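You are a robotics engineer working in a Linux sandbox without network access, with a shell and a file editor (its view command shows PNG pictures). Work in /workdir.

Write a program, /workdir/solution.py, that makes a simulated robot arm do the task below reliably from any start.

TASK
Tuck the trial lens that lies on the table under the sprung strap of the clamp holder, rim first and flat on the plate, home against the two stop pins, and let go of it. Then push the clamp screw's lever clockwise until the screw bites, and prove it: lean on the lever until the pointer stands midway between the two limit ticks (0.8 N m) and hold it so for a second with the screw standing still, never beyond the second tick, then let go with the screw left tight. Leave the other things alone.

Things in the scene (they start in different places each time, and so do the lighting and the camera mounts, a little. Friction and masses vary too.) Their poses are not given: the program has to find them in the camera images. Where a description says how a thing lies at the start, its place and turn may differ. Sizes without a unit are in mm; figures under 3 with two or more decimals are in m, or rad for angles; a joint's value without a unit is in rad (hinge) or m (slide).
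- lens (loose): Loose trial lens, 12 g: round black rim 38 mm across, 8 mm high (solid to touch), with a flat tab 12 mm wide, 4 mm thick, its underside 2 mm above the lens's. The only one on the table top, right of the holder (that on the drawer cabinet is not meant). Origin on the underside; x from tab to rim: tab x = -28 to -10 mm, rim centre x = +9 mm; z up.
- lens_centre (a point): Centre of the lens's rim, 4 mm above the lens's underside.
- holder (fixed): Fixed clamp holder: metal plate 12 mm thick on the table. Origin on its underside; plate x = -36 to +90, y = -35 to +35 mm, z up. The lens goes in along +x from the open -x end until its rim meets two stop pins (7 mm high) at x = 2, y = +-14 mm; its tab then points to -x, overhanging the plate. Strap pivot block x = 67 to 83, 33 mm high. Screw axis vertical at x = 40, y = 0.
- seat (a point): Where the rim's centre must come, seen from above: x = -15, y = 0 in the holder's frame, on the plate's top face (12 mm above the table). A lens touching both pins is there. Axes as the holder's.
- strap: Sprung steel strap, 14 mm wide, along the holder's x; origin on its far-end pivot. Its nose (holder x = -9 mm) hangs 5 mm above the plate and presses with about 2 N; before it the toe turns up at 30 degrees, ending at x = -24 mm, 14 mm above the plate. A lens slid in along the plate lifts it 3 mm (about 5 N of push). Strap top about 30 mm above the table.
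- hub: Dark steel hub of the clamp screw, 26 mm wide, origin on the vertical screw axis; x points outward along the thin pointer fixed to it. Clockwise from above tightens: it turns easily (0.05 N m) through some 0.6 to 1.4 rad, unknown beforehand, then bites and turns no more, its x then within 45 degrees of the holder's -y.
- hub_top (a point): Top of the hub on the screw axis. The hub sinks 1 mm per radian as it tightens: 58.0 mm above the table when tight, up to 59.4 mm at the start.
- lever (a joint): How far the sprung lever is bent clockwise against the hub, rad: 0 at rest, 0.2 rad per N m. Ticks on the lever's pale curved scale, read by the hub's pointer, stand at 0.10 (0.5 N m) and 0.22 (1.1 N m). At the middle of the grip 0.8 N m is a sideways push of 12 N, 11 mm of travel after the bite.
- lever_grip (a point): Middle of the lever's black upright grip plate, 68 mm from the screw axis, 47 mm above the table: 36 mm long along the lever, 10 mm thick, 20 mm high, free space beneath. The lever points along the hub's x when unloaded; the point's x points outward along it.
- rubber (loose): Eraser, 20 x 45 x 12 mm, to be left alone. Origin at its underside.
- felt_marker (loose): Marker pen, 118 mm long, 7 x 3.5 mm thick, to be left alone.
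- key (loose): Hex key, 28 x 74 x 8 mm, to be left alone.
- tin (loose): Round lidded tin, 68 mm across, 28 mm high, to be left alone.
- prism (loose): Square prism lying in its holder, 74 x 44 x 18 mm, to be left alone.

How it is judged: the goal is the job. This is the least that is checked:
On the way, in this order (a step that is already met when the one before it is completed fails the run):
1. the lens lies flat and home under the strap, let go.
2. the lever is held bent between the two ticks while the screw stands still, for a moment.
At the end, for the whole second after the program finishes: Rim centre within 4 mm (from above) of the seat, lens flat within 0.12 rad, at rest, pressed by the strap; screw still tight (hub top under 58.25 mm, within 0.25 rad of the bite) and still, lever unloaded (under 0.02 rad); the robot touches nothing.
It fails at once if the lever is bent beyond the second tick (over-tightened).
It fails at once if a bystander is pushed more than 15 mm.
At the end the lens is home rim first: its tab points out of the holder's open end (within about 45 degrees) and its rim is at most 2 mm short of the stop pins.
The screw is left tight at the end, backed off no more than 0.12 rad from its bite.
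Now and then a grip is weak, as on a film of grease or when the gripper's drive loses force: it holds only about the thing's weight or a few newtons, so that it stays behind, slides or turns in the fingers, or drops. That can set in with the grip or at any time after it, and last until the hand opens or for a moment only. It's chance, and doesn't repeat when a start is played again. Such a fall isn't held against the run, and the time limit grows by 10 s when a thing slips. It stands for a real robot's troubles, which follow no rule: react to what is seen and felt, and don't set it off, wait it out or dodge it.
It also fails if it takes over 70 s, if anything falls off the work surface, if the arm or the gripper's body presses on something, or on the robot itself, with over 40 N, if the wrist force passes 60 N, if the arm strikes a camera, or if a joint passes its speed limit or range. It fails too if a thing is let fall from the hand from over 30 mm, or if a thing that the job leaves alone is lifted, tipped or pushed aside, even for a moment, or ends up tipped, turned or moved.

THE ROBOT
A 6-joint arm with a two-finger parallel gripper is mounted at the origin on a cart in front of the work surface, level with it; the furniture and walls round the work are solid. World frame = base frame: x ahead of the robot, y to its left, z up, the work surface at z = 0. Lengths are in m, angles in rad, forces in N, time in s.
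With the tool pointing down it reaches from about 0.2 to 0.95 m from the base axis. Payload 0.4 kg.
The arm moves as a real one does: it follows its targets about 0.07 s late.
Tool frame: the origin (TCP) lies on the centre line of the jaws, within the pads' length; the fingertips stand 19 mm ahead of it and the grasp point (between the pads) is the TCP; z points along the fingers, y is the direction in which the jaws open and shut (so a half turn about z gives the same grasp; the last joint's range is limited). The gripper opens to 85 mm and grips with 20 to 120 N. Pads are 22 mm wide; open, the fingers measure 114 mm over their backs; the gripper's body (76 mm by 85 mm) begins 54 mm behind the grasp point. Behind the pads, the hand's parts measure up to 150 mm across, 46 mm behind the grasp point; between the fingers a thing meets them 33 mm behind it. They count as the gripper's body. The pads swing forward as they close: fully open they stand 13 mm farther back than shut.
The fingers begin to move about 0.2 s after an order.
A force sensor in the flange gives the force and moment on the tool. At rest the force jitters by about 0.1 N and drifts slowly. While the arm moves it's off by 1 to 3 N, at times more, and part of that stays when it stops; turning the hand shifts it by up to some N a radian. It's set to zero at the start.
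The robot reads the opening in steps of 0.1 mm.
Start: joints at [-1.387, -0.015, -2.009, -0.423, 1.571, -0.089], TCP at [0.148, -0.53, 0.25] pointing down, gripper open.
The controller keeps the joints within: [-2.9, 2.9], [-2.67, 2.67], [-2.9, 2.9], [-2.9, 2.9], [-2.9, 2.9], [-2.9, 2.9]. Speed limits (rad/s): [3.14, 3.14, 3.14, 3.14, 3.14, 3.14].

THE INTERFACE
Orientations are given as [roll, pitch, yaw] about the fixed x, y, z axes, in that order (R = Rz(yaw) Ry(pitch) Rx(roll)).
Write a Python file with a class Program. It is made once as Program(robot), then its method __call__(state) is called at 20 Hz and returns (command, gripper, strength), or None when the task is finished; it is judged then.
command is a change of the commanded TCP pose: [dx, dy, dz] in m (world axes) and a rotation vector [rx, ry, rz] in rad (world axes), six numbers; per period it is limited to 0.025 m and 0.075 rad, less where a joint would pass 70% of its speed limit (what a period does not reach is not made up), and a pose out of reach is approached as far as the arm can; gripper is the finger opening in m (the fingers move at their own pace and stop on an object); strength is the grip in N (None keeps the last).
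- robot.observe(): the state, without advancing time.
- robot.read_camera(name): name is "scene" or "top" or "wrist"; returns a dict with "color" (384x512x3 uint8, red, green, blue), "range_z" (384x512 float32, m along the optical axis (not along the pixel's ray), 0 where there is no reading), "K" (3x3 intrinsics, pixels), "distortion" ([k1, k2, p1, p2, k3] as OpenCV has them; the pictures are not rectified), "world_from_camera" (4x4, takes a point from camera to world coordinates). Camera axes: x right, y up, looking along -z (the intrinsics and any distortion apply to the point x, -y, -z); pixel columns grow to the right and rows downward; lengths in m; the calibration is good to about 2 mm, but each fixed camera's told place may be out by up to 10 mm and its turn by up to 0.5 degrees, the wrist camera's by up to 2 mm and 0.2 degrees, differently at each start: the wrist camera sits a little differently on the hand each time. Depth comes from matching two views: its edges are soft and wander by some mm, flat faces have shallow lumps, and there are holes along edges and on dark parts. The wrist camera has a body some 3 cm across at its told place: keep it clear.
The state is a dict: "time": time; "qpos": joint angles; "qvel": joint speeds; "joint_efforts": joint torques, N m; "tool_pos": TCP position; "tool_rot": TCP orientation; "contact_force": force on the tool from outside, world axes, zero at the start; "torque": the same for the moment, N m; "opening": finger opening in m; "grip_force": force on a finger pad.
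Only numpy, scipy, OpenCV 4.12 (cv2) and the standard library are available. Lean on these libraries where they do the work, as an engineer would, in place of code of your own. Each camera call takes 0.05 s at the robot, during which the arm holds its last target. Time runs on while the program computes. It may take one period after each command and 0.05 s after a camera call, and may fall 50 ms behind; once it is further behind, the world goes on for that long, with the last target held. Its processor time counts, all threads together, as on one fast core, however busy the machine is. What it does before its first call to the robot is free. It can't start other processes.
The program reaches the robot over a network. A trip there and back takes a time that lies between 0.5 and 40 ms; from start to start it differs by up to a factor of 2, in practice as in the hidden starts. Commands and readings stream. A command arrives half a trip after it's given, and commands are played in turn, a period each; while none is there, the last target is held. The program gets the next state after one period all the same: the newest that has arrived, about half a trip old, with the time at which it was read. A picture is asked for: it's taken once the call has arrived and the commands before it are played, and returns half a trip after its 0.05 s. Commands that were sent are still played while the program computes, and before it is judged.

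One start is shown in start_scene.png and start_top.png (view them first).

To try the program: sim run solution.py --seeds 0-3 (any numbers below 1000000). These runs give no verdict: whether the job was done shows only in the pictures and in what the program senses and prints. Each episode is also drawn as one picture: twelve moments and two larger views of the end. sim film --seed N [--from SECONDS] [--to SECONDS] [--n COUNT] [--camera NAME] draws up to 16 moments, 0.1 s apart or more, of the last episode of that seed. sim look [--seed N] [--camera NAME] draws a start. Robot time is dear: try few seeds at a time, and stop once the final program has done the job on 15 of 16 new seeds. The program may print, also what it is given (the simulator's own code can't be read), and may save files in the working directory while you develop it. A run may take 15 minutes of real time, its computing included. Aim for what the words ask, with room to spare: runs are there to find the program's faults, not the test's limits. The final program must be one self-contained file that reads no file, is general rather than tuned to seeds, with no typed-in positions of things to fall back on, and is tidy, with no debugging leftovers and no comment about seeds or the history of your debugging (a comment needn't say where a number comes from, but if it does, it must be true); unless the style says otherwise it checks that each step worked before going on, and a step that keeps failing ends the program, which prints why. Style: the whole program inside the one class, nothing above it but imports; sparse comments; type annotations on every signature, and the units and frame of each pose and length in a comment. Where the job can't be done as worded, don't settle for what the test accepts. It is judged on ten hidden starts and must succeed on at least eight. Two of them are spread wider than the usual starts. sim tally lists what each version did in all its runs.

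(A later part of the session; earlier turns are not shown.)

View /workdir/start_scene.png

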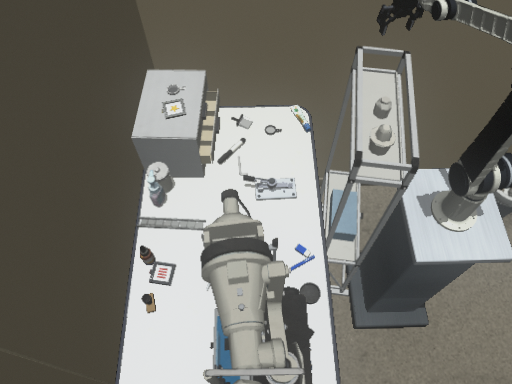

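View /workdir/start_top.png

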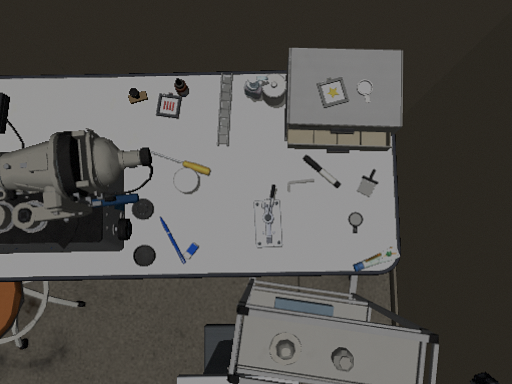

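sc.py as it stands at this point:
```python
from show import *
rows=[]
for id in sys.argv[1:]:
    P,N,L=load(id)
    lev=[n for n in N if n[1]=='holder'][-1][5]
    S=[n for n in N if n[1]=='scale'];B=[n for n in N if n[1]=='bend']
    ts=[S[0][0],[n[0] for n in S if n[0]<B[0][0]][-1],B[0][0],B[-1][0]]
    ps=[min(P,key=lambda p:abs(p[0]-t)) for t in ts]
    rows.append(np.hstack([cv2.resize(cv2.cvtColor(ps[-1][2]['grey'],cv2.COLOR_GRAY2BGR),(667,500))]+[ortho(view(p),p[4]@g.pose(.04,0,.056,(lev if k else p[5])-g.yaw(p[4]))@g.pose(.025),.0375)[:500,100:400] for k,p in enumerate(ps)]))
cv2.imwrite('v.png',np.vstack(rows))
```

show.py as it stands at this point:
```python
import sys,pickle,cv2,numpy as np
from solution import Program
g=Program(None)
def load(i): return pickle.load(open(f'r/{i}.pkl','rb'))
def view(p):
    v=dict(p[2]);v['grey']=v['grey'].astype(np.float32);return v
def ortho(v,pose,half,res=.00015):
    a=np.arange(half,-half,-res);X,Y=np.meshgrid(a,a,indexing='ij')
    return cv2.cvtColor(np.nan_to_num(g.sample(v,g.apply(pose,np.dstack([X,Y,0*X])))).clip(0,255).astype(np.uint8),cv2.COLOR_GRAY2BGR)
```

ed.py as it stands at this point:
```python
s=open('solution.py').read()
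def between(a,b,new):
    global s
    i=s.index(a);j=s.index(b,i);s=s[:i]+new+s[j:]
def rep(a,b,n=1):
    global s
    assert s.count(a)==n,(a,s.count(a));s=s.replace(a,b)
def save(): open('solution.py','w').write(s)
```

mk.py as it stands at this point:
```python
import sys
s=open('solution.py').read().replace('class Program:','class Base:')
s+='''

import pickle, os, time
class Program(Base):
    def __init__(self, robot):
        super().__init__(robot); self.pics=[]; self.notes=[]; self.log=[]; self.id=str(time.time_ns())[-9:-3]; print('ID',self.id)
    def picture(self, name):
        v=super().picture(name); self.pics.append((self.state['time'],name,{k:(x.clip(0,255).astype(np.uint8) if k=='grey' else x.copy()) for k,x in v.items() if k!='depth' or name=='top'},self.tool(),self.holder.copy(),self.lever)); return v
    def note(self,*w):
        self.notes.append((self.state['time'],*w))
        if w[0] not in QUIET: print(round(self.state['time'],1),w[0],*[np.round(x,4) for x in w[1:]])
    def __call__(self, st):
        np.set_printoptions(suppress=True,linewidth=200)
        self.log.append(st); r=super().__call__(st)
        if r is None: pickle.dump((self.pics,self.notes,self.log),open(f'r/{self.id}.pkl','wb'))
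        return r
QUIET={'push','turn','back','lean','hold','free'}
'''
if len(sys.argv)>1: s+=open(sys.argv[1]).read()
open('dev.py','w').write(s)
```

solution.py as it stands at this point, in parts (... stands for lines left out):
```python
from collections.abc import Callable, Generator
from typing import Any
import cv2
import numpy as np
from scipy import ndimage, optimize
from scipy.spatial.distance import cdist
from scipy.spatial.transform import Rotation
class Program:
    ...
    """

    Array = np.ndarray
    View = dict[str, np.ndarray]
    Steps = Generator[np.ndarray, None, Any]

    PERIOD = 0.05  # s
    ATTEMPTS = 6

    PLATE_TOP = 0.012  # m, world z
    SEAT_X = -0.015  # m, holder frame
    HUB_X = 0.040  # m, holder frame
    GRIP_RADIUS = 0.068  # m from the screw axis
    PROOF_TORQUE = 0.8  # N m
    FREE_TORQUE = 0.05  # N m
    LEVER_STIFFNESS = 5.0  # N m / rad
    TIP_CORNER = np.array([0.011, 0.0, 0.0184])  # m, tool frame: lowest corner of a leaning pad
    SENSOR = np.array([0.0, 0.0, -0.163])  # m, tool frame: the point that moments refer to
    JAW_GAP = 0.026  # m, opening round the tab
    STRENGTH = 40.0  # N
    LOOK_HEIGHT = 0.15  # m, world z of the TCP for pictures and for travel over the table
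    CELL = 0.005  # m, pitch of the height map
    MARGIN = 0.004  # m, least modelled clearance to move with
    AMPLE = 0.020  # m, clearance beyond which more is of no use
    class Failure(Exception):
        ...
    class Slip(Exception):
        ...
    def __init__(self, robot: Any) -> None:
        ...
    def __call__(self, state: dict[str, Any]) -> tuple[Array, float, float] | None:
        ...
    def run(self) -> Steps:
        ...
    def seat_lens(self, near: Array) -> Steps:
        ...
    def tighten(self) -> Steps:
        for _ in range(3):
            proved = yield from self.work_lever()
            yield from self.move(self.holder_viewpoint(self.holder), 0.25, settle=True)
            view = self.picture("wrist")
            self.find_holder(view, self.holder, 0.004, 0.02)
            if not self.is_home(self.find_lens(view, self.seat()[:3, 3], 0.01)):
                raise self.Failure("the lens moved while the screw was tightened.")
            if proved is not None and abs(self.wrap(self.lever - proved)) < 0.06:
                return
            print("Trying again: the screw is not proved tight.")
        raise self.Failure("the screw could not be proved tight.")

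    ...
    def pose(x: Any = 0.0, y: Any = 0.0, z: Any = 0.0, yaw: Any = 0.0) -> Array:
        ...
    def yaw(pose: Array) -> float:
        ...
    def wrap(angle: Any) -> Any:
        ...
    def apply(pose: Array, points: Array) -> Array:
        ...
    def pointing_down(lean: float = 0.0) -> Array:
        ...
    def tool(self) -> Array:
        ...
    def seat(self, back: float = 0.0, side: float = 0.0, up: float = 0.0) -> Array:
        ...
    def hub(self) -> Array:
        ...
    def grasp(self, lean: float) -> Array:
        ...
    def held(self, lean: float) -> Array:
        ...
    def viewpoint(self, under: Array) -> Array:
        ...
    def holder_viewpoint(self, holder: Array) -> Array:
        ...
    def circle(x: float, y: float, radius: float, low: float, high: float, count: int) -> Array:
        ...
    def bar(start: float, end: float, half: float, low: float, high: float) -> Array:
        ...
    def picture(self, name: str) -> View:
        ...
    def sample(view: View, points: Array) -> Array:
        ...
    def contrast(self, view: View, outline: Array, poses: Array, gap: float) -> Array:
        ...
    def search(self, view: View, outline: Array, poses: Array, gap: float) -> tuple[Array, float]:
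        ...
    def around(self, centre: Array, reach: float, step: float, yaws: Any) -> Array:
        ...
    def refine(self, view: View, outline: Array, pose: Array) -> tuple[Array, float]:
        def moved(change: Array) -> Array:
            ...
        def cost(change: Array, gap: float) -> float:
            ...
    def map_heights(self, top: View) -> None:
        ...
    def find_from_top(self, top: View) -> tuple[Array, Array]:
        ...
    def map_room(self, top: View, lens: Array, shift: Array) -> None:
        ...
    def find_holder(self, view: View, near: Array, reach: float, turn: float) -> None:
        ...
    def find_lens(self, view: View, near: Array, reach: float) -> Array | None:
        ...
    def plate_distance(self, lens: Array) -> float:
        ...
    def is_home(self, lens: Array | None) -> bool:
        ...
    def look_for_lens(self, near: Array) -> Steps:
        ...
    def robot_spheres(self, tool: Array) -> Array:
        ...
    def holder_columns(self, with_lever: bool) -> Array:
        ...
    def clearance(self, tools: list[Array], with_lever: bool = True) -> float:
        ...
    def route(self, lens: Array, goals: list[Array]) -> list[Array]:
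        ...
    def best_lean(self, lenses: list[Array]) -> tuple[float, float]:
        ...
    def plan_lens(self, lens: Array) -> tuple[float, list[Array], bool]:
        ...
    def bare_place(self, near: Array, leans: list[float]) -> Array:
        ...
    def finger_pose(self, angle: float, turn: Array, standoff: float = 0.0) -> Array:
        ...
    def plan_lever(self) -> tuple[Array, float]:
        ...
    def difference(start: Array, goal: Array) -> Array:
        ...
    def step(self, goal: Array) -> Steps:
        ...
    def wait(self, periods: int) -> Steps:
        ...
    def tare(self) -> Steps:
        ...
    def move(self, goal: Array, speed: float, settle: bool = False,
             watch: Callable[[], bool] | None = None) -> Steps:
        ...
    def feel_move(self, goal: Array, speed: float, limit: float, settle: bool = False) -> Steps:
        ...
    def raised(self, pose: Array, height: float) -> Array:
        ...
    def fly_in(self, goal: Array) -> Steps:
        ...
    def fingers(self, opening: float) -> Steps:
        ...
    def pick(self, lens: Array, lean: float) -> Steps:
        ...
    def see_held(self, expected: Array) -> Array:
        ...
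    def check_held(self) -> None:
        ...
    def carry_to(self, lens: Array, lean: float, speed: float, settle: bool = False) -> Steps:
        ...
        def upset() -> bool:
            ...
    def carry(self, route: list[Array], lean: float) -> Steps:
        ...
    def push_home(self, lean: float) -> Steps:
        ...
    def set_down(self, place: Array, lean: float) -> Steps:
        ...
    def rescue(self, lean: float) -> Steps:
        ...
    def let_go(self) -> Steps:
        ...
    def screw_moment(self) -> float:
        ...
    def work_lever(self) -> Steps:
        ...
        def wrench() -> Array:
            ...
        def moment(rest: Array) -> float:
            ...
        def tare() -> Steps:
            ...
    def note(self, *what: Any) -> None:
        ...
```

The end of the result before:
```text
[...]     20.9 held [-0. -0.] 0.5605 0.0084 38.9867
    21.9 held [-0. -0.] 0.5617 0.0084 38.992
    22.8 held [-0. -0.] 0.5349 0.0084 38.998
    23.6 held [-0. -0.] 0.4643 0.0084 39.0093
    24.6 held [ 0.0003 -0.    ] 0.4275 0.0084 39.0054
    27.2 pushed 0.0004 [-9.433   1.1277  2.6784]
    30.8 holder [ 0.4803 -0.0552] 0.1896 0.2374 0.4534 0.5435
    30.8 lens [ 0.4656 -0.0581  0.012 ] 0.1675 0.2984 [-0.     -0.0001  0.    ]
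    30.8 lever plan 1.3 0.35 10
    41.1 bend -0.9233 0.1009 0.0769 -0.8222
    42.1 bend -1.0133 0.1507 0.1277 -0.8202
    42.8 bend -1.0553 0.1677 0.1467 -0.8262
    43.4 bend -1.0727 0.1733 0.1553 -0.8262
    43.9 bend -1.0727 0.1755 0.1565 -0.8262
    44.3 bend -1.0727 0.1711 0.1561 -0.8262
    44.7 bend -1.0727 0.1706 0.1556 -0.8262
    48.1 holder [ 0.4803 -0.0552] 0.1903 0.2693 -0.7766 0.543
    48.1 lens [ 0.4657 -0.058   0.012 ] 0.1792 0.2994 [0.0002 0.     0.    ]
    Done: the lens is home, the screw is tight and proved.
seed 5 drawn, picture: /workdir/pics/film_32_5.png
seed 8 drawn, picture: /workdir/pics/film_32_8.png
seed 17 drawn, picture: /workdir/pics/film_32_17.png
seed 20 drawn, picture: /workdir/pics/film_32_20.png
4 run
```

```bash
cd /workdir; python3 sc.py 219486 906418 270139 824754; python3 - <<'E'
from show import *
np.set_printoptions(suppress=True,linewidth=200)
P,N,L=load('824754')
for s in L:
    if 11<s['time']<13.4: print(round(s['time'],2),np.round(s['tool_pos']*1000,1),np.round(s['contact_force'],1),s['opening'],round(s['grip_force'],1))
for n in N:
    if n[1]=='turn' and n[0]>39.5: print(round(n[0],2),round(n[2],3),round(n[3],3),np.round(n[4],2),np.round(n[5]*1000,1))
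for i in ('906418','824754'):
  for n in load(i)[1]:
    if n[1]=='scale' and (n[0]<31 or i[0]=='8'): print(np.round(n[2:],3))
E
```

View /workdir/v.png

```text
11.12 [ 553.  -298.8   21.9] [ 6.2 -0.7 -1.6] 0.008375 39.0
11.17 [ 552.9 -298.8   21.9] [ 5.7 -0.8 -1.4] 0.008375 38.8
11.22 [ 552.7 -298.7   22. ] [ 6.4 -0.6 -2.7] 0.008375 38.3
11.27 [ 551.4 -298.    23.4] [ 6.4  0.9 -3.6] 0.0105 6.5
11.32 [ 551.  -297.9   27.7] [ 5.8 -0.2 -3.1] 0.010875000000000001 1.4
11.37 [ 552.3 -298.7   32.5] [ 6.6 -1.4 -2.6] 0.00825 38.8
11.42 [ 553.3 -299.2   34.9] [ 6.4 -0.2 -2.8] 0.008125 39.0
11.47 [ 553.2 -299.1   35.3] [ 5.8  0.1 -3.4] 0.008125 39.0
11.52 [ 553.1 -299.    35.3] [ 6.  -0.2 -3.8] 0.008125 39.0
11.57 [ 553.  -298.9   35.6] [ 6.3 -0.4 -3.5] 0.008125 39.0
11.62 [ 552.7 -298.7   36.6] [ 6.5 -0.1 -3.9] 0.008125 39.0
11.67 [ 552.7 -298.7   38.2] [ 6.8 -0.2 -3.7] 0.008125 39.0
11.72 [ 553.  -298.8   39.5] [ 5.9 -0.2 -2.9] 0.008125 39.0
11.77 [ 553.  -299.    40.6] [ 6.5 -0.6 -2.8] 0.008125 39.0
11.82 [ 551.9 -299.2   41.5] [ 7.1  0.1 -2.5] 0.008125 39.0
11.87 [ 549.8 -300.6   41.7] [ 6.  -0.2 -2.7] 0.008125 39.0
11.92 [ 548.1 -302.2   41.4] [ 6.2 -0.2 -3. ] 0.008125 39.0
11.97 [ 546.9 -303.8   41.1] [ 6.6 -1.  -2.8] 0.008125 39.0
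12.02 [ 547.  -303.4   40.7] [ 7.7  1.1 -2.9] 0.008125 39.0
12.07 [ 547.3 -303.3   40.4] [ 6.  -1.  -2.7] 0.008125 39.0
12.12 [ 547.8 -303.2   39.2] [ 6.   0.3 -1.8] 0.008125 39.0
12.17 [ 547.8 -302.9   36.7] [ 5.2 -0.6 -1.6] 0.008125 39.0
12.22 [ 547.6 -302.4   33.6] [ 6.2  0.4 -2.5] 0.008125 39.0
12.27 [ 547.4 -301.9   30.3] [ 6.4 -0.2 -1.9] 0.008125 39.0
12.32 [ 547.2 -301.6   27.5] [ 5.8  0.3 -1.6] 0.008125 39.0
12.37 [ 547.1 -301.5   25.4] [ 5.7 -0.4 -0.7] 0.008125 39.0
12.42 [ 547.1 -301.5   24.1] [ 5.9 -1.  -1. ] 0.008125 39.0
12.47 [ 547.1 -301.5   23.5] [ 6.  -0.3 -0.4] 0.008125 39.0
12.52 [ 547.1 -301.7   23.3] [ 5.7 -0.5 -0.6] 0.008125 39.0
12.57 [ 547.1 -301.8   23.2] [ 6.1 -0.3 -0.8] 0.008125 39.0
12.62 [ 547.  -301.8   23.2] [ 6.2 -0.2 -0.8] 0.008125 39.0
12.67 [ 547.  -301.8   23.1] [ 5.8 -0.4 -0.6] 0.0095 14.5
12.72 [ 546.9 -301.7   22.8] [ 6.6 -0.3 -2.2] 0.0165 0.0
12.77 [ 546.8 -301.8   22.6] [ 6.5 -0.4 -2.1] 0.023875 0.0
12.82 [ 546.7 -301.9   22.5] [ 6.5 -0.5 -2.1] 0.026000000000000002 0.0
12.87 [ 546.6 -302.    22.5] [ 6.7 -0.7 -2.4] 0.026000000000000002 0.0
12.92 [ 546.6 -302.1   22.5] [ 6.5 -0.1 -2.7] 0.026000000000000002 0.0
12.97 [ 546.5 -302.1   22.5] [ 6.6 -0.4 -2.4] 0.026000000000000002 0.0
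13.02 [ 546.5 -302.2   22.5] [ 6.7 -0.5 -2.5] 0.026000000000000002 0.0
13.07 [ 546.2 -302.1   22.6] [ 7.5 -0.8 -3. ] 0.026000000000000002 0.0
13.12 [ 545.1 -301.4   24. ] [ 6.7  0.2 -4. ] 0.026000000000000002 0.0
13.17 [ 544.6 -301.2   27.1] [ 6.7 -0.1 -3.5] 0.026000000000000002 0.0
13.22 [ 544.7 -301.3   30. ] [ 6.  -0.2 -3.6] 0.026000000000000002 0.0
13.27 [ 545.  -301.5   31.7] [ 6.7 -0.3 -3.4] 0.026000000000000002 0.0
13.32 [ 544.9 -301.4   32.9] [ 6.5  0.2 -3.7] 0.026000000000000002 0.0
13.37 [ 544.6 -301.2   35.1] [ 5.7 -0.5 -4. ] 0.026000000000000002 0.0
40.08 -0.729 0.004 [ 0.71 -0.21 -0.08  0.    0.   -0.  ] [586.3 -79.5  58. ]
40.12 -0.744 0.009 [ 0.55 -0.16 -0.04 -0.01  0.01  0.01] [586.3 -79.4  58. ]
40.17 -0.759 0.034 [ 0.65  0.09  0.26  0.02  0.01 -0.  ] [586.3 -79.6  58. ]
40.23 -0.774 0.021 [ 0.79 -0.2   0.21  0.   -0.01  0.01] [586.2 -80.2  58. ]
40.27 -0.789 0.026 [ 0.87 -0.14 -0.22 -0.    0.01  0.01] [586.  -81.1  58. ]
40.33 -0.804 0.08 [ 0.66  0.41  0.25 -0.    0.    0.  ] [585.8 -82.1  57.9]
40.38 -0.819 0.095 [ 0.14  0.75 -0.44 -0.01  0.02 -0.  ] [584.9 -83.1  57.4]
40.42 -0.834 0.131 [ 0.7   0.99 -0.28  0.01 -0.01 -0.02] [584.1 -84.   57.1]
40.48 -0.849 0.189 [ 1.32  1.76  0.04  0.14 -0.06 -0.08] [583.5 -84.7  57.1]
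40.52 -0.864 0.252 [ 2.09  2.2  -0.25  0.25 -0.18 -0.11] [582.9 -85.4  57.3]
40.58 -0.878 0.267 [ 2.32  2.78 -0.85  0.35 -0.29 -0.17] [582.3 -86.   57.3]
40.62 -0.893 0.264 [ 2.48  2.97 -1.34  0.45 -0.39 -0.2 ] [581.7 -86.6  57.4]
40.67 -0.908 0.371 [ 3.15  3.98 -1.46  0.55 -0.5  -0.25] [581.1 -87.3  57.5]
40.73 -0.923 0.458 [ 3.82  4.84 -2.38  0.67 -0.62 -0.29] [580.5 -87.9  57.5]
41.21 -0.931 0.512 [ 4.52  5.76 -2.53  0.84 -0.8  -0.38] [579.4 -89.   57.6]
41.26 -0.938 0.547 [ 4.58  6.   -3.03  0.85 -0.82 -0.37] [579.3 -89.   57.7]
41.31 -0.946 0.547 [ 4.91  5.95 -3.31  0.89 -0.85 -0.39] [579.1 -89.2  57.7]
41.36 -0.953 0.535 [ 4.92  5.98 -3.24  0.92 -0.9  -0.4 ] [578.8 -89.5  57.7]
41.41 -0.961 0.568 [ 5.04  6.49 -3.32  0.97 -0.95 -0.43] [578.6 -89.7  57.7]
41.46 -0.968 0.609 [ 5.28  6.76 -3.4   1.   -0.98 -0.43] [578.3 -90.   57.7]
41.51 -0.976 0.592 [ 5.7   6.64 -3.81  1.04 -1.03 -0.46] [578.1 -90.2  57.7]
41.56 -0.983 0.619 [ 5.9   6.93 -3.58  1.07 -1.06 -0.47] [577.8 -90.4  57.8]
41.61 -0.991 0.621 [ 6.16  7.09 -3.86  1.12 -1.12 -0.5 ] [577.6 -90.6  57.8]
41.66 -0.998 0.67 [ 5.99  7.77 -3.66  1.15 -1.18 -0.52] [577.3 -90.9  57.8]
41.71 -1.006 0.703 [ 6.38  7.97 -3.77  1.19 -1.21 -0.53] [577.  -91.1  57.8]
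41.76 -1.013 0.745 [ 6.43  8.48 -3.68  1.21 -1.27 -0.55] [576.8 -91.3  57.8]
42.24 -1.02 0.75 [ 6.77  8.46 -3.98  1.26 -1.34 -0.56] [576.3 -91.7  57.9]
42.29 -1.027 0.754 [ 7.26  8.39 -4.13  1.27 -1.39 -0.57] [576.2 -91.7  57.9]
42.34 -1.034 0.696 [ 6.89  8.16 -4.01  1.3  -1.41 -0.58] [576.  -91.9  57.9]
42.39 -1.041 0.781 [ 7.18  8.94 -4.23  1.35 -1.46 -0.6 ] [575.7 -92.1  57.9]
42.44 -1.048 0.79 [ 7.84  8.77 -4.16  1.37 -1.5  -0.61] [575.5 -92.4  57.9]
42.49 -1.055 0.77 [ 8.34  8.45 -4.2   1.4  -1.54 -0.62] [575.2 -92.6  58. ]
42.98 -1.061 0.826 [ 8.87  8.92 -4.48  1.45 -1.64 -0.64] [574.7 -92.9  58. ]
43.02 -1.067 0.879 [ 8.88  9.32 -4.69  1.45 -1.66 -0.64] [574.7 -92.9  58. ]
43.08 -1.073 0.859 [ 9.04  9.23 -5.02  1.47 -1.69 -0.65] [574.5 -93.1  58. ]
[0.003 0.093 0.094 0.    0.059 0.032]
[-0.962 -0.864  0.06   0.     0.003  0.006]
[-0.864 -0.666  0.022  0.108  0.164  0.005]
[-0.666 -0.7    0.2    0.153  0.136  0.004]
[-0.7   -0.718  0.211  0.153  0.161  0.005]
[-0.718 -0.718  0.213  0.152  0.161  0.004]
[-0.718 -0.72   0.214  0.15   0.159  0.005]
[-0.72  -0.72   0.211  0.151  0.159  0.005]
[ 0.553  0.723  0.03   0.    -0.042  0.021]
[-0.814 -0.816  0.284  0.    -0.011  0.474]
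[-0.816 -0.822  0.259  0.09   0.066  0.452]
[-0.822 -0.82   0.289  0.14   0.117  0.445]
[-0.82  -0.826  0.299  0.157  0.136  0.416]
[-0.826 -0.826  0.3    0.162  0.144  0.409]
[-0.826 -0.826  0.3    0.165  0.146  0.401]
[-0.826 -0.826  0.3    0.16   0.145  0.405]
[-0.826 -0.826  0.298  0.16   0.145  0.408]
```

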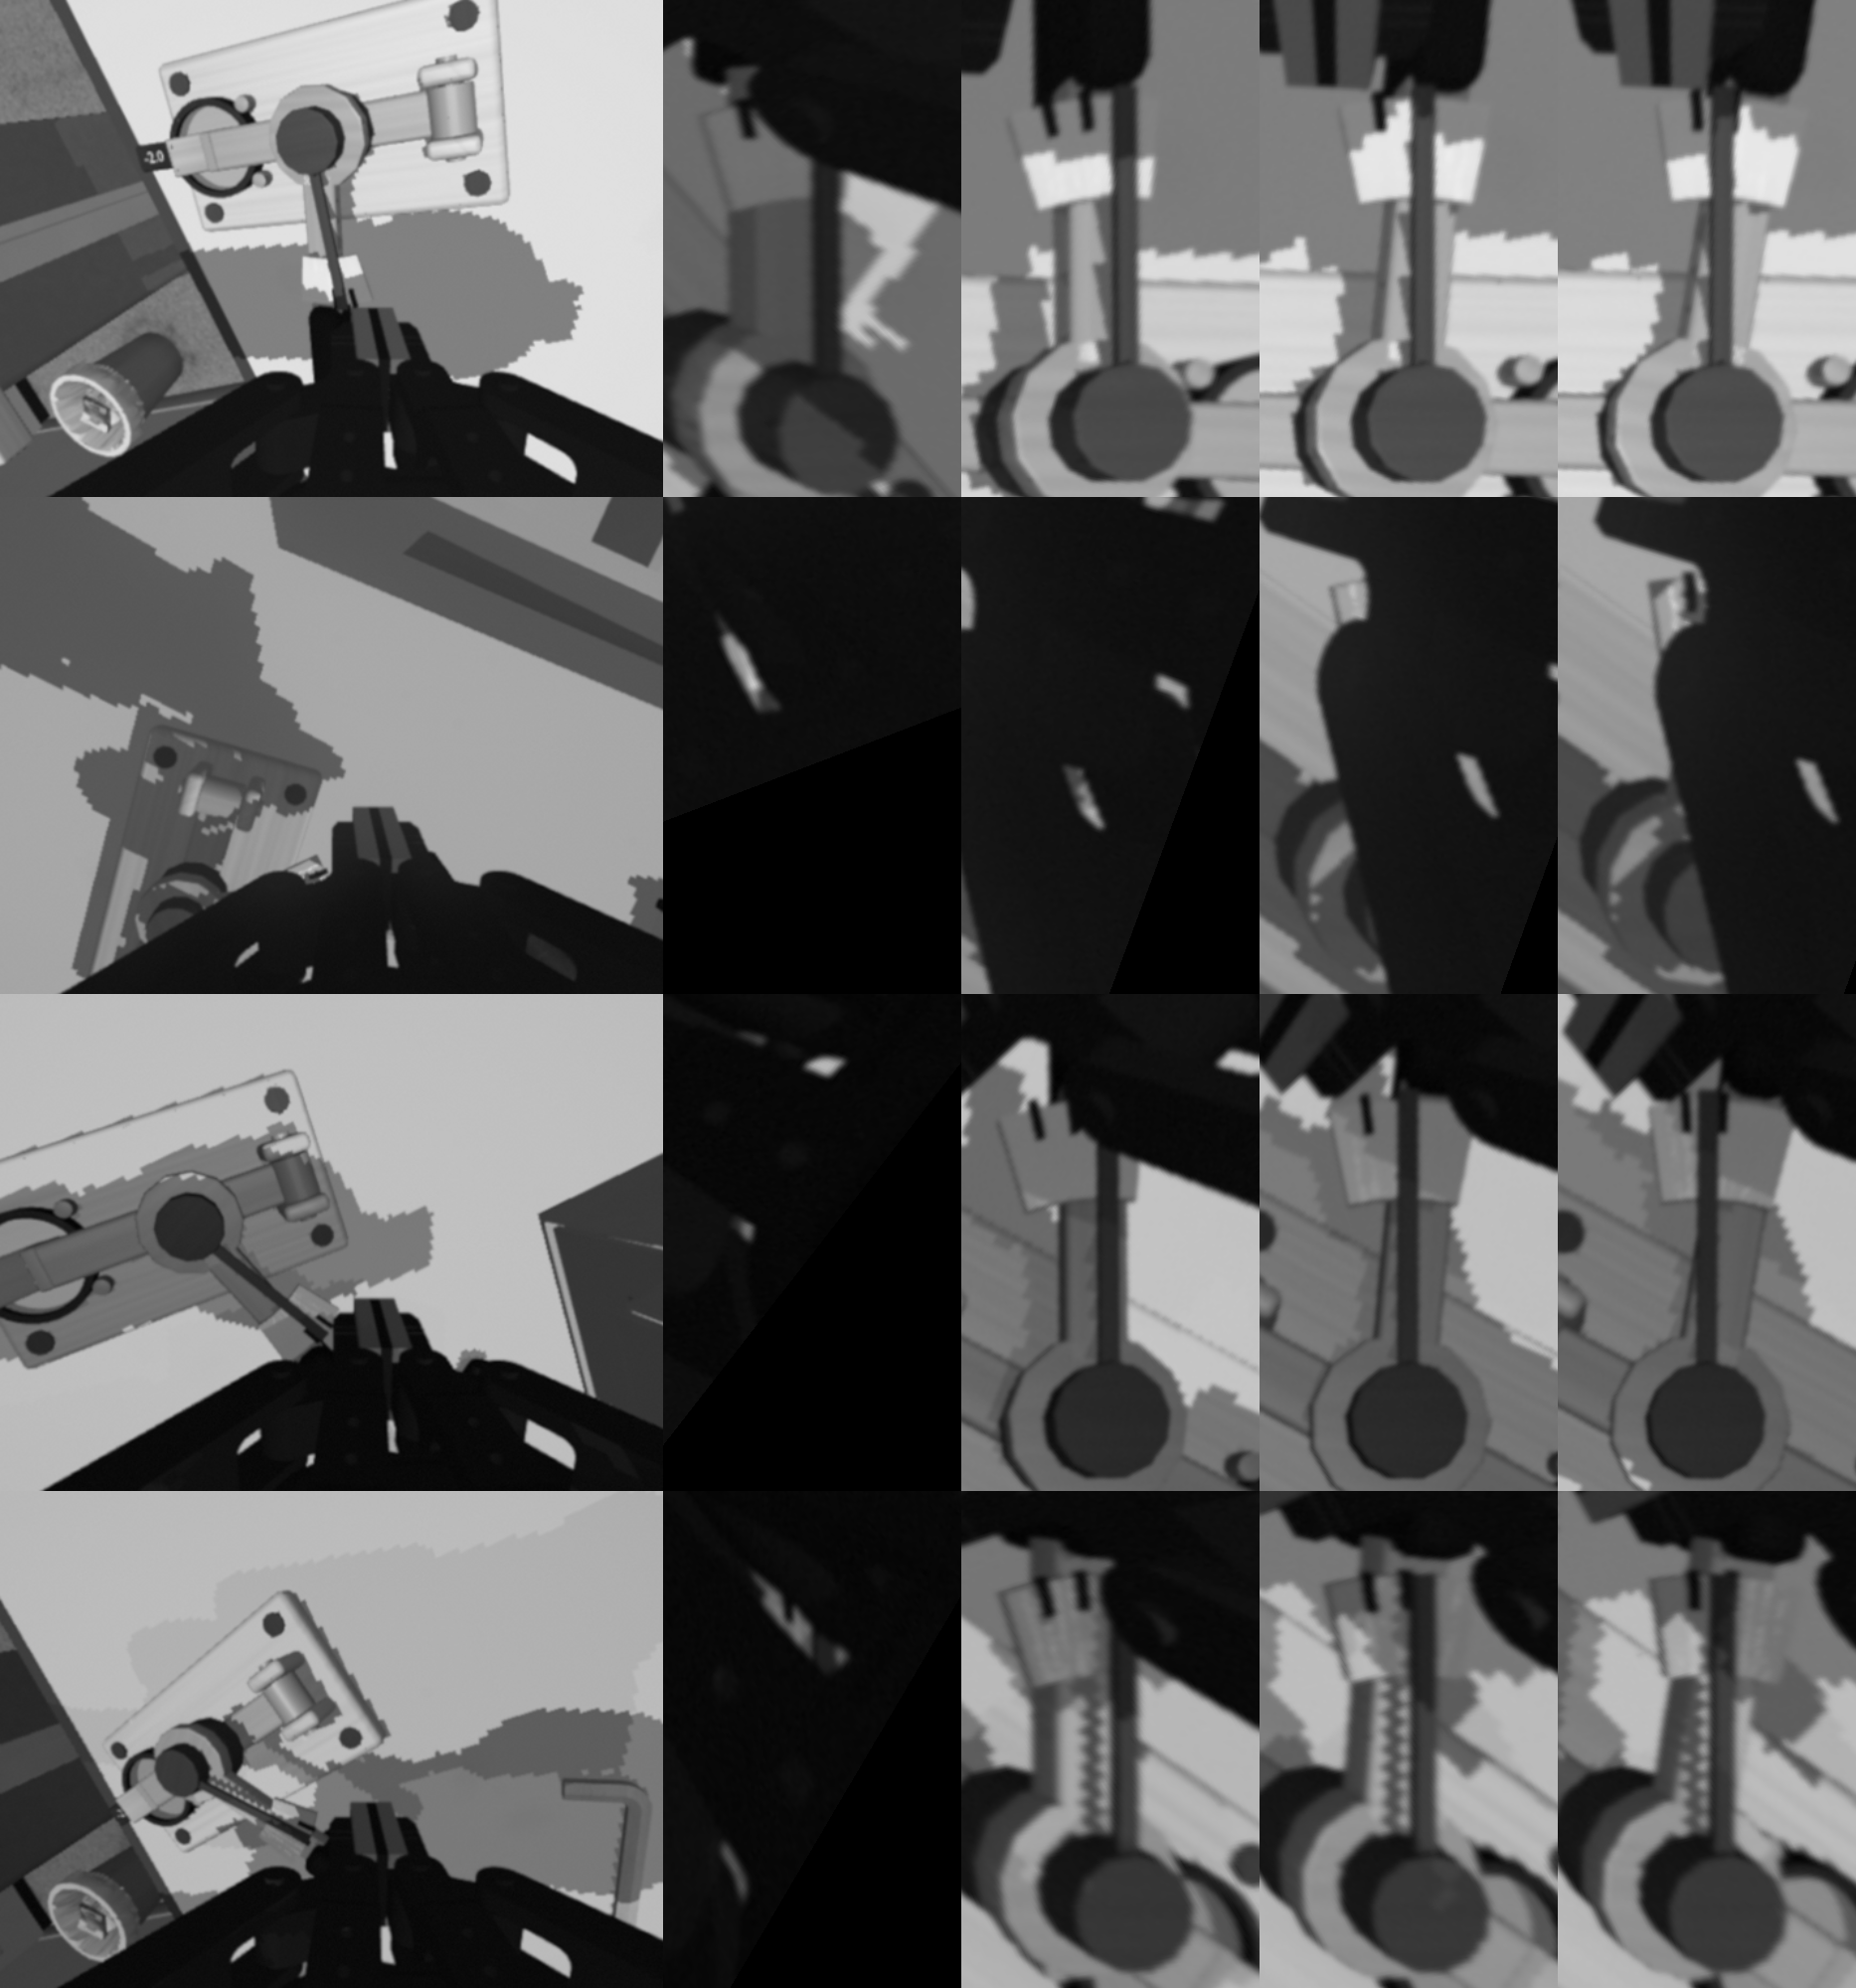

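```bash
cd /workdir; python3 - <<'E'
from ed import *
rep('The reading is NaN if the scale cannot be made out.','Both are NaN if the scale cannot be made out.')
rep('''        clear = min(pointer_score, scores.max()) > 0.08
        return self.yaw(pointer), float(readings[scores.argmax()]) if clear else np.nan
''','''        if pointer_score < 0.08 or scores.max() < 0.15:
            return np.nan, np.nan
        return self.yaw(pointer), float(readings[scores.argmax()])
''')
rep('pointer, zero = self.read_scale(angle - self.LEAD / 2, 0.0)','_, zero = self.read_scale(angle - self.LEAD / 2, 0.0)')
rep('self.prove(angle, hand, rest, pointer, zero)','self.prove(angle, hand, rest, zero)')
between('    def prove(','    def note(','''    def prove(self, angle: float, hand: NDArray, rest: NDArray, zero: float) -> Steps:
        """Bends the lever to the proof mark and holds it; returns the fingers' and the bite's angles.

        `rest` and `zero` are the wrench and the scale's reading (rad) with the lever unloaded. The
        scale counts where it shows and the force roughly agrees. Without proof the bite is None.
        """
        held_since, still_at = None, np.nan
        for _ in range(12):
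            yield from self.wait(3)
            felt = self.felt_bend((yield from self.mean_wrench(3)) - rest)
            hub_angle = angle + 1.35 * felt  # the arm and the fingers give a little too
            pointer, reading = self.read_scale(hub_angle, felt + np.nan_to_num(zero))
            error = self.PROOF_BEND - (reading - zero if abs(reading - zero - felt) < 0.04 else felt)
            self.note("bend", angle, felt, reading - zero, pointer)
            if abs(error) > (0.007 if held_since is None else 0.02):
                held_since = None
                goal = angle - np.clip(1.4 * error, -0.09, 0.09)
                angle = yield from self.swing(angle, goal, hand, 0.15, rest, 0.205 if error > 0 else np.inf)
            elif held_since is None or abs(pointer - still_at) > 0.02:
                held_since, still_at = self.state["time"], pointer
            elif self.state["time"] - held_since > 1.1:
                return angle, hub_angle if np.isnan(pointer) else pointer
        return angle, None

''')
rep('''abs(self.wrap(self.lever - bite)) < 0.08''','abs(self.wrap(self.lever - bite)) < 0.1')
rep('''            print("The screw is not proved''','''            if self.state["time"] > self.LAST_START:
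                break
            print("The screw is not proved''')
rep('''    ATTEMPTS = 6
''','''    ATTEMPTS = 5
    LAST_START = 57.0  # s, after which there is no time for another go at the lever
''')
rep('''        if not (yield from self.move(lens @ self.grip, speed, settle, upset)):
            raise self.Slip("the grip gave way or the lens met something")
''','''        for _ in range(3):
            if (yield from self.move(lens @ self.grip, speed, settle, upset)):
                return
            yield from self.wait(3)
            if upset():
                break
            self.check_held()
        raise self.Slip("the grip gave way or the lens met something")
''')
save()
E
cat > inj.py <<'E'

_P=Program
class Program(_P):
    t0=None; n=0; done=False
    def note(self,*w):
        super().note(*w)
        if w[0]=='held': self.n+=1
    def trig(self):
        if MODE in('drop','droop','weakcarry'): return self.n>=2 and self.aim is not None and np.linalg.norm(self.state['qvel'])>.25
        loc=(np.linalg.inv(self.seat())@self.held())[:3,3]
        if self.opening>0 or self.n<2: return False
        if MODE=='gate': return abs(loc[1])<.003 and loc[0]<-.028
        if MODE=='corner': return abs(loc[1])<.035
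        if MODE=='weakpush': return abs(loc[1])<.003 and loc[0]>-.022
        if MODE=='dropstrap': return abs(loc[1])<.003 and loc[0]>-.008
    def __call__(self,st):
        r=super().__call__(st)
        if r is None: return r
        if self.t0 is None and self.trig(): self.t0=st['time'];print('INJECT',MODE,self.t0)
        if self.t0 is not None and not self.done:
            if self.opening>0: self.done=True; return r
            dt=st['time']-self.t0
            if MODE in('drop','gate','corner','dropstrap') and dt<.3: return r[0],.016,r[2]
            if MODE=='droop' and dt<.12: return r[0],.0112,r[2]
            if MODE in('weakpush','weakcarry'): return r[0],.0107,r[2]
        return r
    def tighten(self):
        yield from ()
E
run(){ (cat inj.py; echo "MODE='$1'") > x_inj.py; python3 mk.py x_inj.py; sim run dev.py --seeds $2 | grep -v ' scale '; }; run gate 6; run drop 9; run weakpush 10; run dropstrap 11
```

```text
seed 6: ran (37.58 s, 0.43 s of it while the program computed)
  peaks (forces smoothed over 0.04 s; joint_speed as a share of its limit): {'wrist_N': 11.29, 'joint_speed': 0.45}
  printed:
    ID 691125
    0.0 top 0.1616 0.2387
    5.2 holder [ 0.565  -0.0378] 0.2038 0.252 -0.7616 0.5067
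    6.8 lens [ 0.5309 -0.2257  0.    ] -0.4415 0.3765 [-0.0564 -0.1771 -0.012 ]
    6.8 plan 24.0 0.02 24.0 0.02 0.018
    10.7 grip 0.0086 39.0018 [-0.0003  0.0005 -0.0002  0.0003  0.0005  0.0013]
    10.7 held [ 0.0012 -0.    ] 0.5666 0.0086 39.0018
    11.2 held [ 0.0012 -0.0003] 0.568 0.0086 39.0024
    12.2 held [ 0.0012 -0.    ] 0.5705 0.0086 39.0191
    INJECT gate 13.0
    13.2 held [ 0.0012 -0.0024] 0.4826 0.011 0.9423
    Trying again: the lens has shifted in the fingers.
    16.1 holder [ 0.5651 -0.0377] 0.2057 0.2517 -0.7666 0.4914
    16.1 lens [ 0.5127 -0.0504  0.    ] 0.131 0.2337 [-0.0389 -0.0017 -0.012 ]
    16.1 plan 27.0 0.0199 24.0 0.02 0.018
    16.1 stage [ 0.5392 -0.1264] 27.0 0.0199 0.0
    19.8 grip 0.0081 38.9948 [-0.0005  0.0008 -0.0008  0.0005  0.0016  0.0017]
    24.1 lens [ 0.5455 -0.1248  0.    ] 0.2011 0.3836 [-0.0219 -0.0812 -0.012 ]
    24.1 plan 24.0 0.02 24.0 0.02 0.018
    27.5 grip 0.0086 39.0008 [-0.0006  0.0003 -0.0007  0.0004  0.0014  0.001 ]
    27.5 held [ 0.0012 -0.    ] 0.5719 0.0086 39.0008
    28.0 held [ 0.0012 -0.    ] 0.5744 0.0086 38.9927
    28.5 held [ 0.0012 -0.    ] 0.5739 0.0086 39.0027
    29.3 held [ 0.0012 -0.    ] 0.5239 0.0086 39.0227
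    30.2 held [ 0.0012 -0.    ] 0.4744 0.0086 39.024
    32.8 pushed 0.0002 [-9.0528  1.4876  4.0429]
    36.1 holder [ 0.5649 -0.0378] 0.2023 0.249 -0.7616 0.489
    36.1 lens [ 0.5501 -0.0408  0.012 ] 0.2013 0.3012 [-0.0001  0.0001  0.    ]
    Done: the lens is home, the screw is tight and proved.
seed 6 drawn, picture: /workdir/pics/film_33_6.png
1 run
seed 9: ran (30.53 s, 0.45 s of it while the program computed)
  peaks (forces smoothed over 0.04 s; joint_speed as a share of its limit): {'wrist_N': 11.12, 'joint_speed': 0.47}
  printed:
    ID 758449
    0.0 top 0.1854 0.2998
    5.4 holder [0.5467 0.0428] -0.0632 0.1744 -0.6766 0.3704
    7.3 lens [ 0.475  -0.2539  0.    ] -0.1707 0.2503 [-0.0378 -0.3006 -0.012 ]
    7.3 plan 27.0 0.02 24.0 0.02 0.018
    10.8 grip 0.0085 39.0036 [-0.0003  0.0005 -0.0003  0.0004  0.0006  0.0009]
    10.8 held [0.0012 0.0003] 0.3483 0.0085 39.0036
    11.3 held [ 0.0012 -0.    ] 0.3611 0.0085 39.0304
    INJECT drop 11.675
    Trying again: the grip gave way or the lens met something.
    14.9 lens [ 0.4789 -0.1869  0.    ] -0.1199 0.2521 [-0.0381 -0.2335 -0.012 ]
    14.9 plan 30.0 0.0196 24.0 0.02 0.018
    18.6 grip 0.0085 38.9937 [-0.0006  0.0004 -0.0006  0.0005  0.0011  0.0003]
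    18.6 held [0.0012 0.0003] 0.3568 0.0085 38.9937
    19.1 held [ 0.0009 -0.    ] 0.3658 0.0085 39.0085
    20.1 held [ 0.0009 -0.    ] 0.3619 0.0085 39.0233
    21.1 held [ 0.0009 -0.    ] 0.36 0.0085 39.0373
    22.0 held [ 0.0012 -0.    ] 0.3365 0.0085 39.0538
    23.0 held [ 0.0012 -0.    ] 0.3033 0.0085 39.0557
    25.7 pushed -0.0002 [-9.201  -0.393   4.6038]
    29.1 holder [0.5471 0.0429] -0.0531 0.1743 -0.6866 0.3745
    29.1 lens [0.5316 0.0439 0.012 ] -0.0625 0.1936 [-0.0005  0.0002  0.    ]
    Done: the lens is home, the screw is tight and proved.
seed 9 drawn, picture: /workdir/pics/film_34_9.png
1 run
seed 10: ran (21.82 s, 0.53 s of it while the program computed)
  peaks (forces smoothed over 0.04 s; joint_speed as a share of its limit): {'wrist_N': 10.79, 'joint_speed': 0.47}
  printed:
    ID 958081
    0.0 top 0.1903 0.2592
    5.3 holder [0.5299 0.017 ] -0.0545 0.2214 -0.3316 0.5574
    6.9 lens [ 0.5127 -0.1581  0.    ] -0.1771 0.3868 [ 0.0073 -0.1758 -0.012 ]
    6.9 plan 30.0 0.0196 30.0 0.0196 0.018
    10.6 grip 0.0085 38.9049 [-0.0005  0.0004 -0.0004  0.0012  0.0006  0.0019]
    10.6 held [-0.     -0.0003] 0.5127 0.0085 38.9049
    11.1 held [-0.     -0.0006] 0.5356 0.0085 38.9007
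    11.9 held [-0.     -0.0006] 0.5313 0.0085 38.9223
    12.7 held [-0.     -0.0006] 0.5275 0.0085 38.9401
    13.5 held [-0.     -0.0006] 0.4806 0.0085 38.9552
    14.4 held [-0.     -0.0006] 0.4421 0.0085 38.9585
    INJECT weakpush 14.775
    17.0 pushed 0.0003 [-9.3382 -0.3542  4.341 ]
    20.4 holder [0.5299 0.0169] -0.0513 0.2328 -0.3316 0.5595
    20.4 lens [0.5156 0.0178 0.012 ] -0.0931 0.2866 [0.0007 0.0001 0.    ]
    Done: the lens is home, the screw is tight and proved.
seed 10 drawn, picture: /workdir/pics/film_35_10.png
1 run
seed 11: ran (29.84 s, 0.53 s of it while the program computed)
  peaks (forces smoothed over 0.04 s; joint_speed as a share of its limit): {'wrist_N': 12.66, 'joint_speed': 0.47}
  printed:
    ID 197669
    0.0 top 0.1929 0.3222
    4.9 holder [ 0.5315 -0.0829] -0.23 0.2389 -1.1966 0.5675
    6.7 lens [ 0.5688 -0.3519  0.    ] 0.2748 0.3584 [ 0.1127 -0.2535 -0.012 ]
    6.7 plan 30.0 0.0196 27.0 0.02 0.018
    10.7 grip 0.0084 38.9971 [-0.0004  0.0003 -0.0003  0.0003  0.0007  0.0002]
    10.7 held [ 0.0009 -0.    ] 0.4727 0.0084 38.9971
    11.2 held [ 0.0009 -0.0003] 0.4844 0.0084 39.0058
    12.2 held [ 0.0009 -0.0003] 0.4759 0.0084 39.0131
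    13.3 held [ 0.0009 -0.0003] 0.4703 0.0084 39.0193
    14.3 held [ 0.0009 -0.    ] 0.4769 0.0084 39.0273
    15.1 held [ 0.0009 -0.0003] 0.4328 0.0084 39.0407
    16.0 held [ 0.0009 -0.0003] 0.4015 0.0084 39.0413
    INJECT dropstrap 17.3417
    Trying again: the lens left the fingers.
    20.4 holder [ 0.5315 -0.083 ] -0.2302 0.2301 -1.1966 0.5602
    20.4 lens [ 0.5126 -0.0782  0.012 ] -0.2194 0.3012 [-0.0045  0.0004  0.    ]
    20.4 on plate 0 27.0 0.02
    23.8 grip 0.0086 39.011 [-0.0006  0.0004 -0.0006  0.0004  0.0011  0.0004]
    23.8 held [ 0.0006 -0.    ] 0.3446 0.0086 39.011
    25.0 pushed 0.0002 [-9.3033  0.0953  4.5764]
    28.4 holder [ 0.5315 -0.0831] -0.2321 0.2243 -1.1966 0.5659
    28.4 lens [ 0.5172 -0.0797  0.012 ] -0.2009 0.2789 [ 0.0003 -0.      0.    ]
    Done: the lens is home, the screw is tight and proved.
seed 11 drawn, picture: /workdir/pics/film_36_11.png
1 run
```

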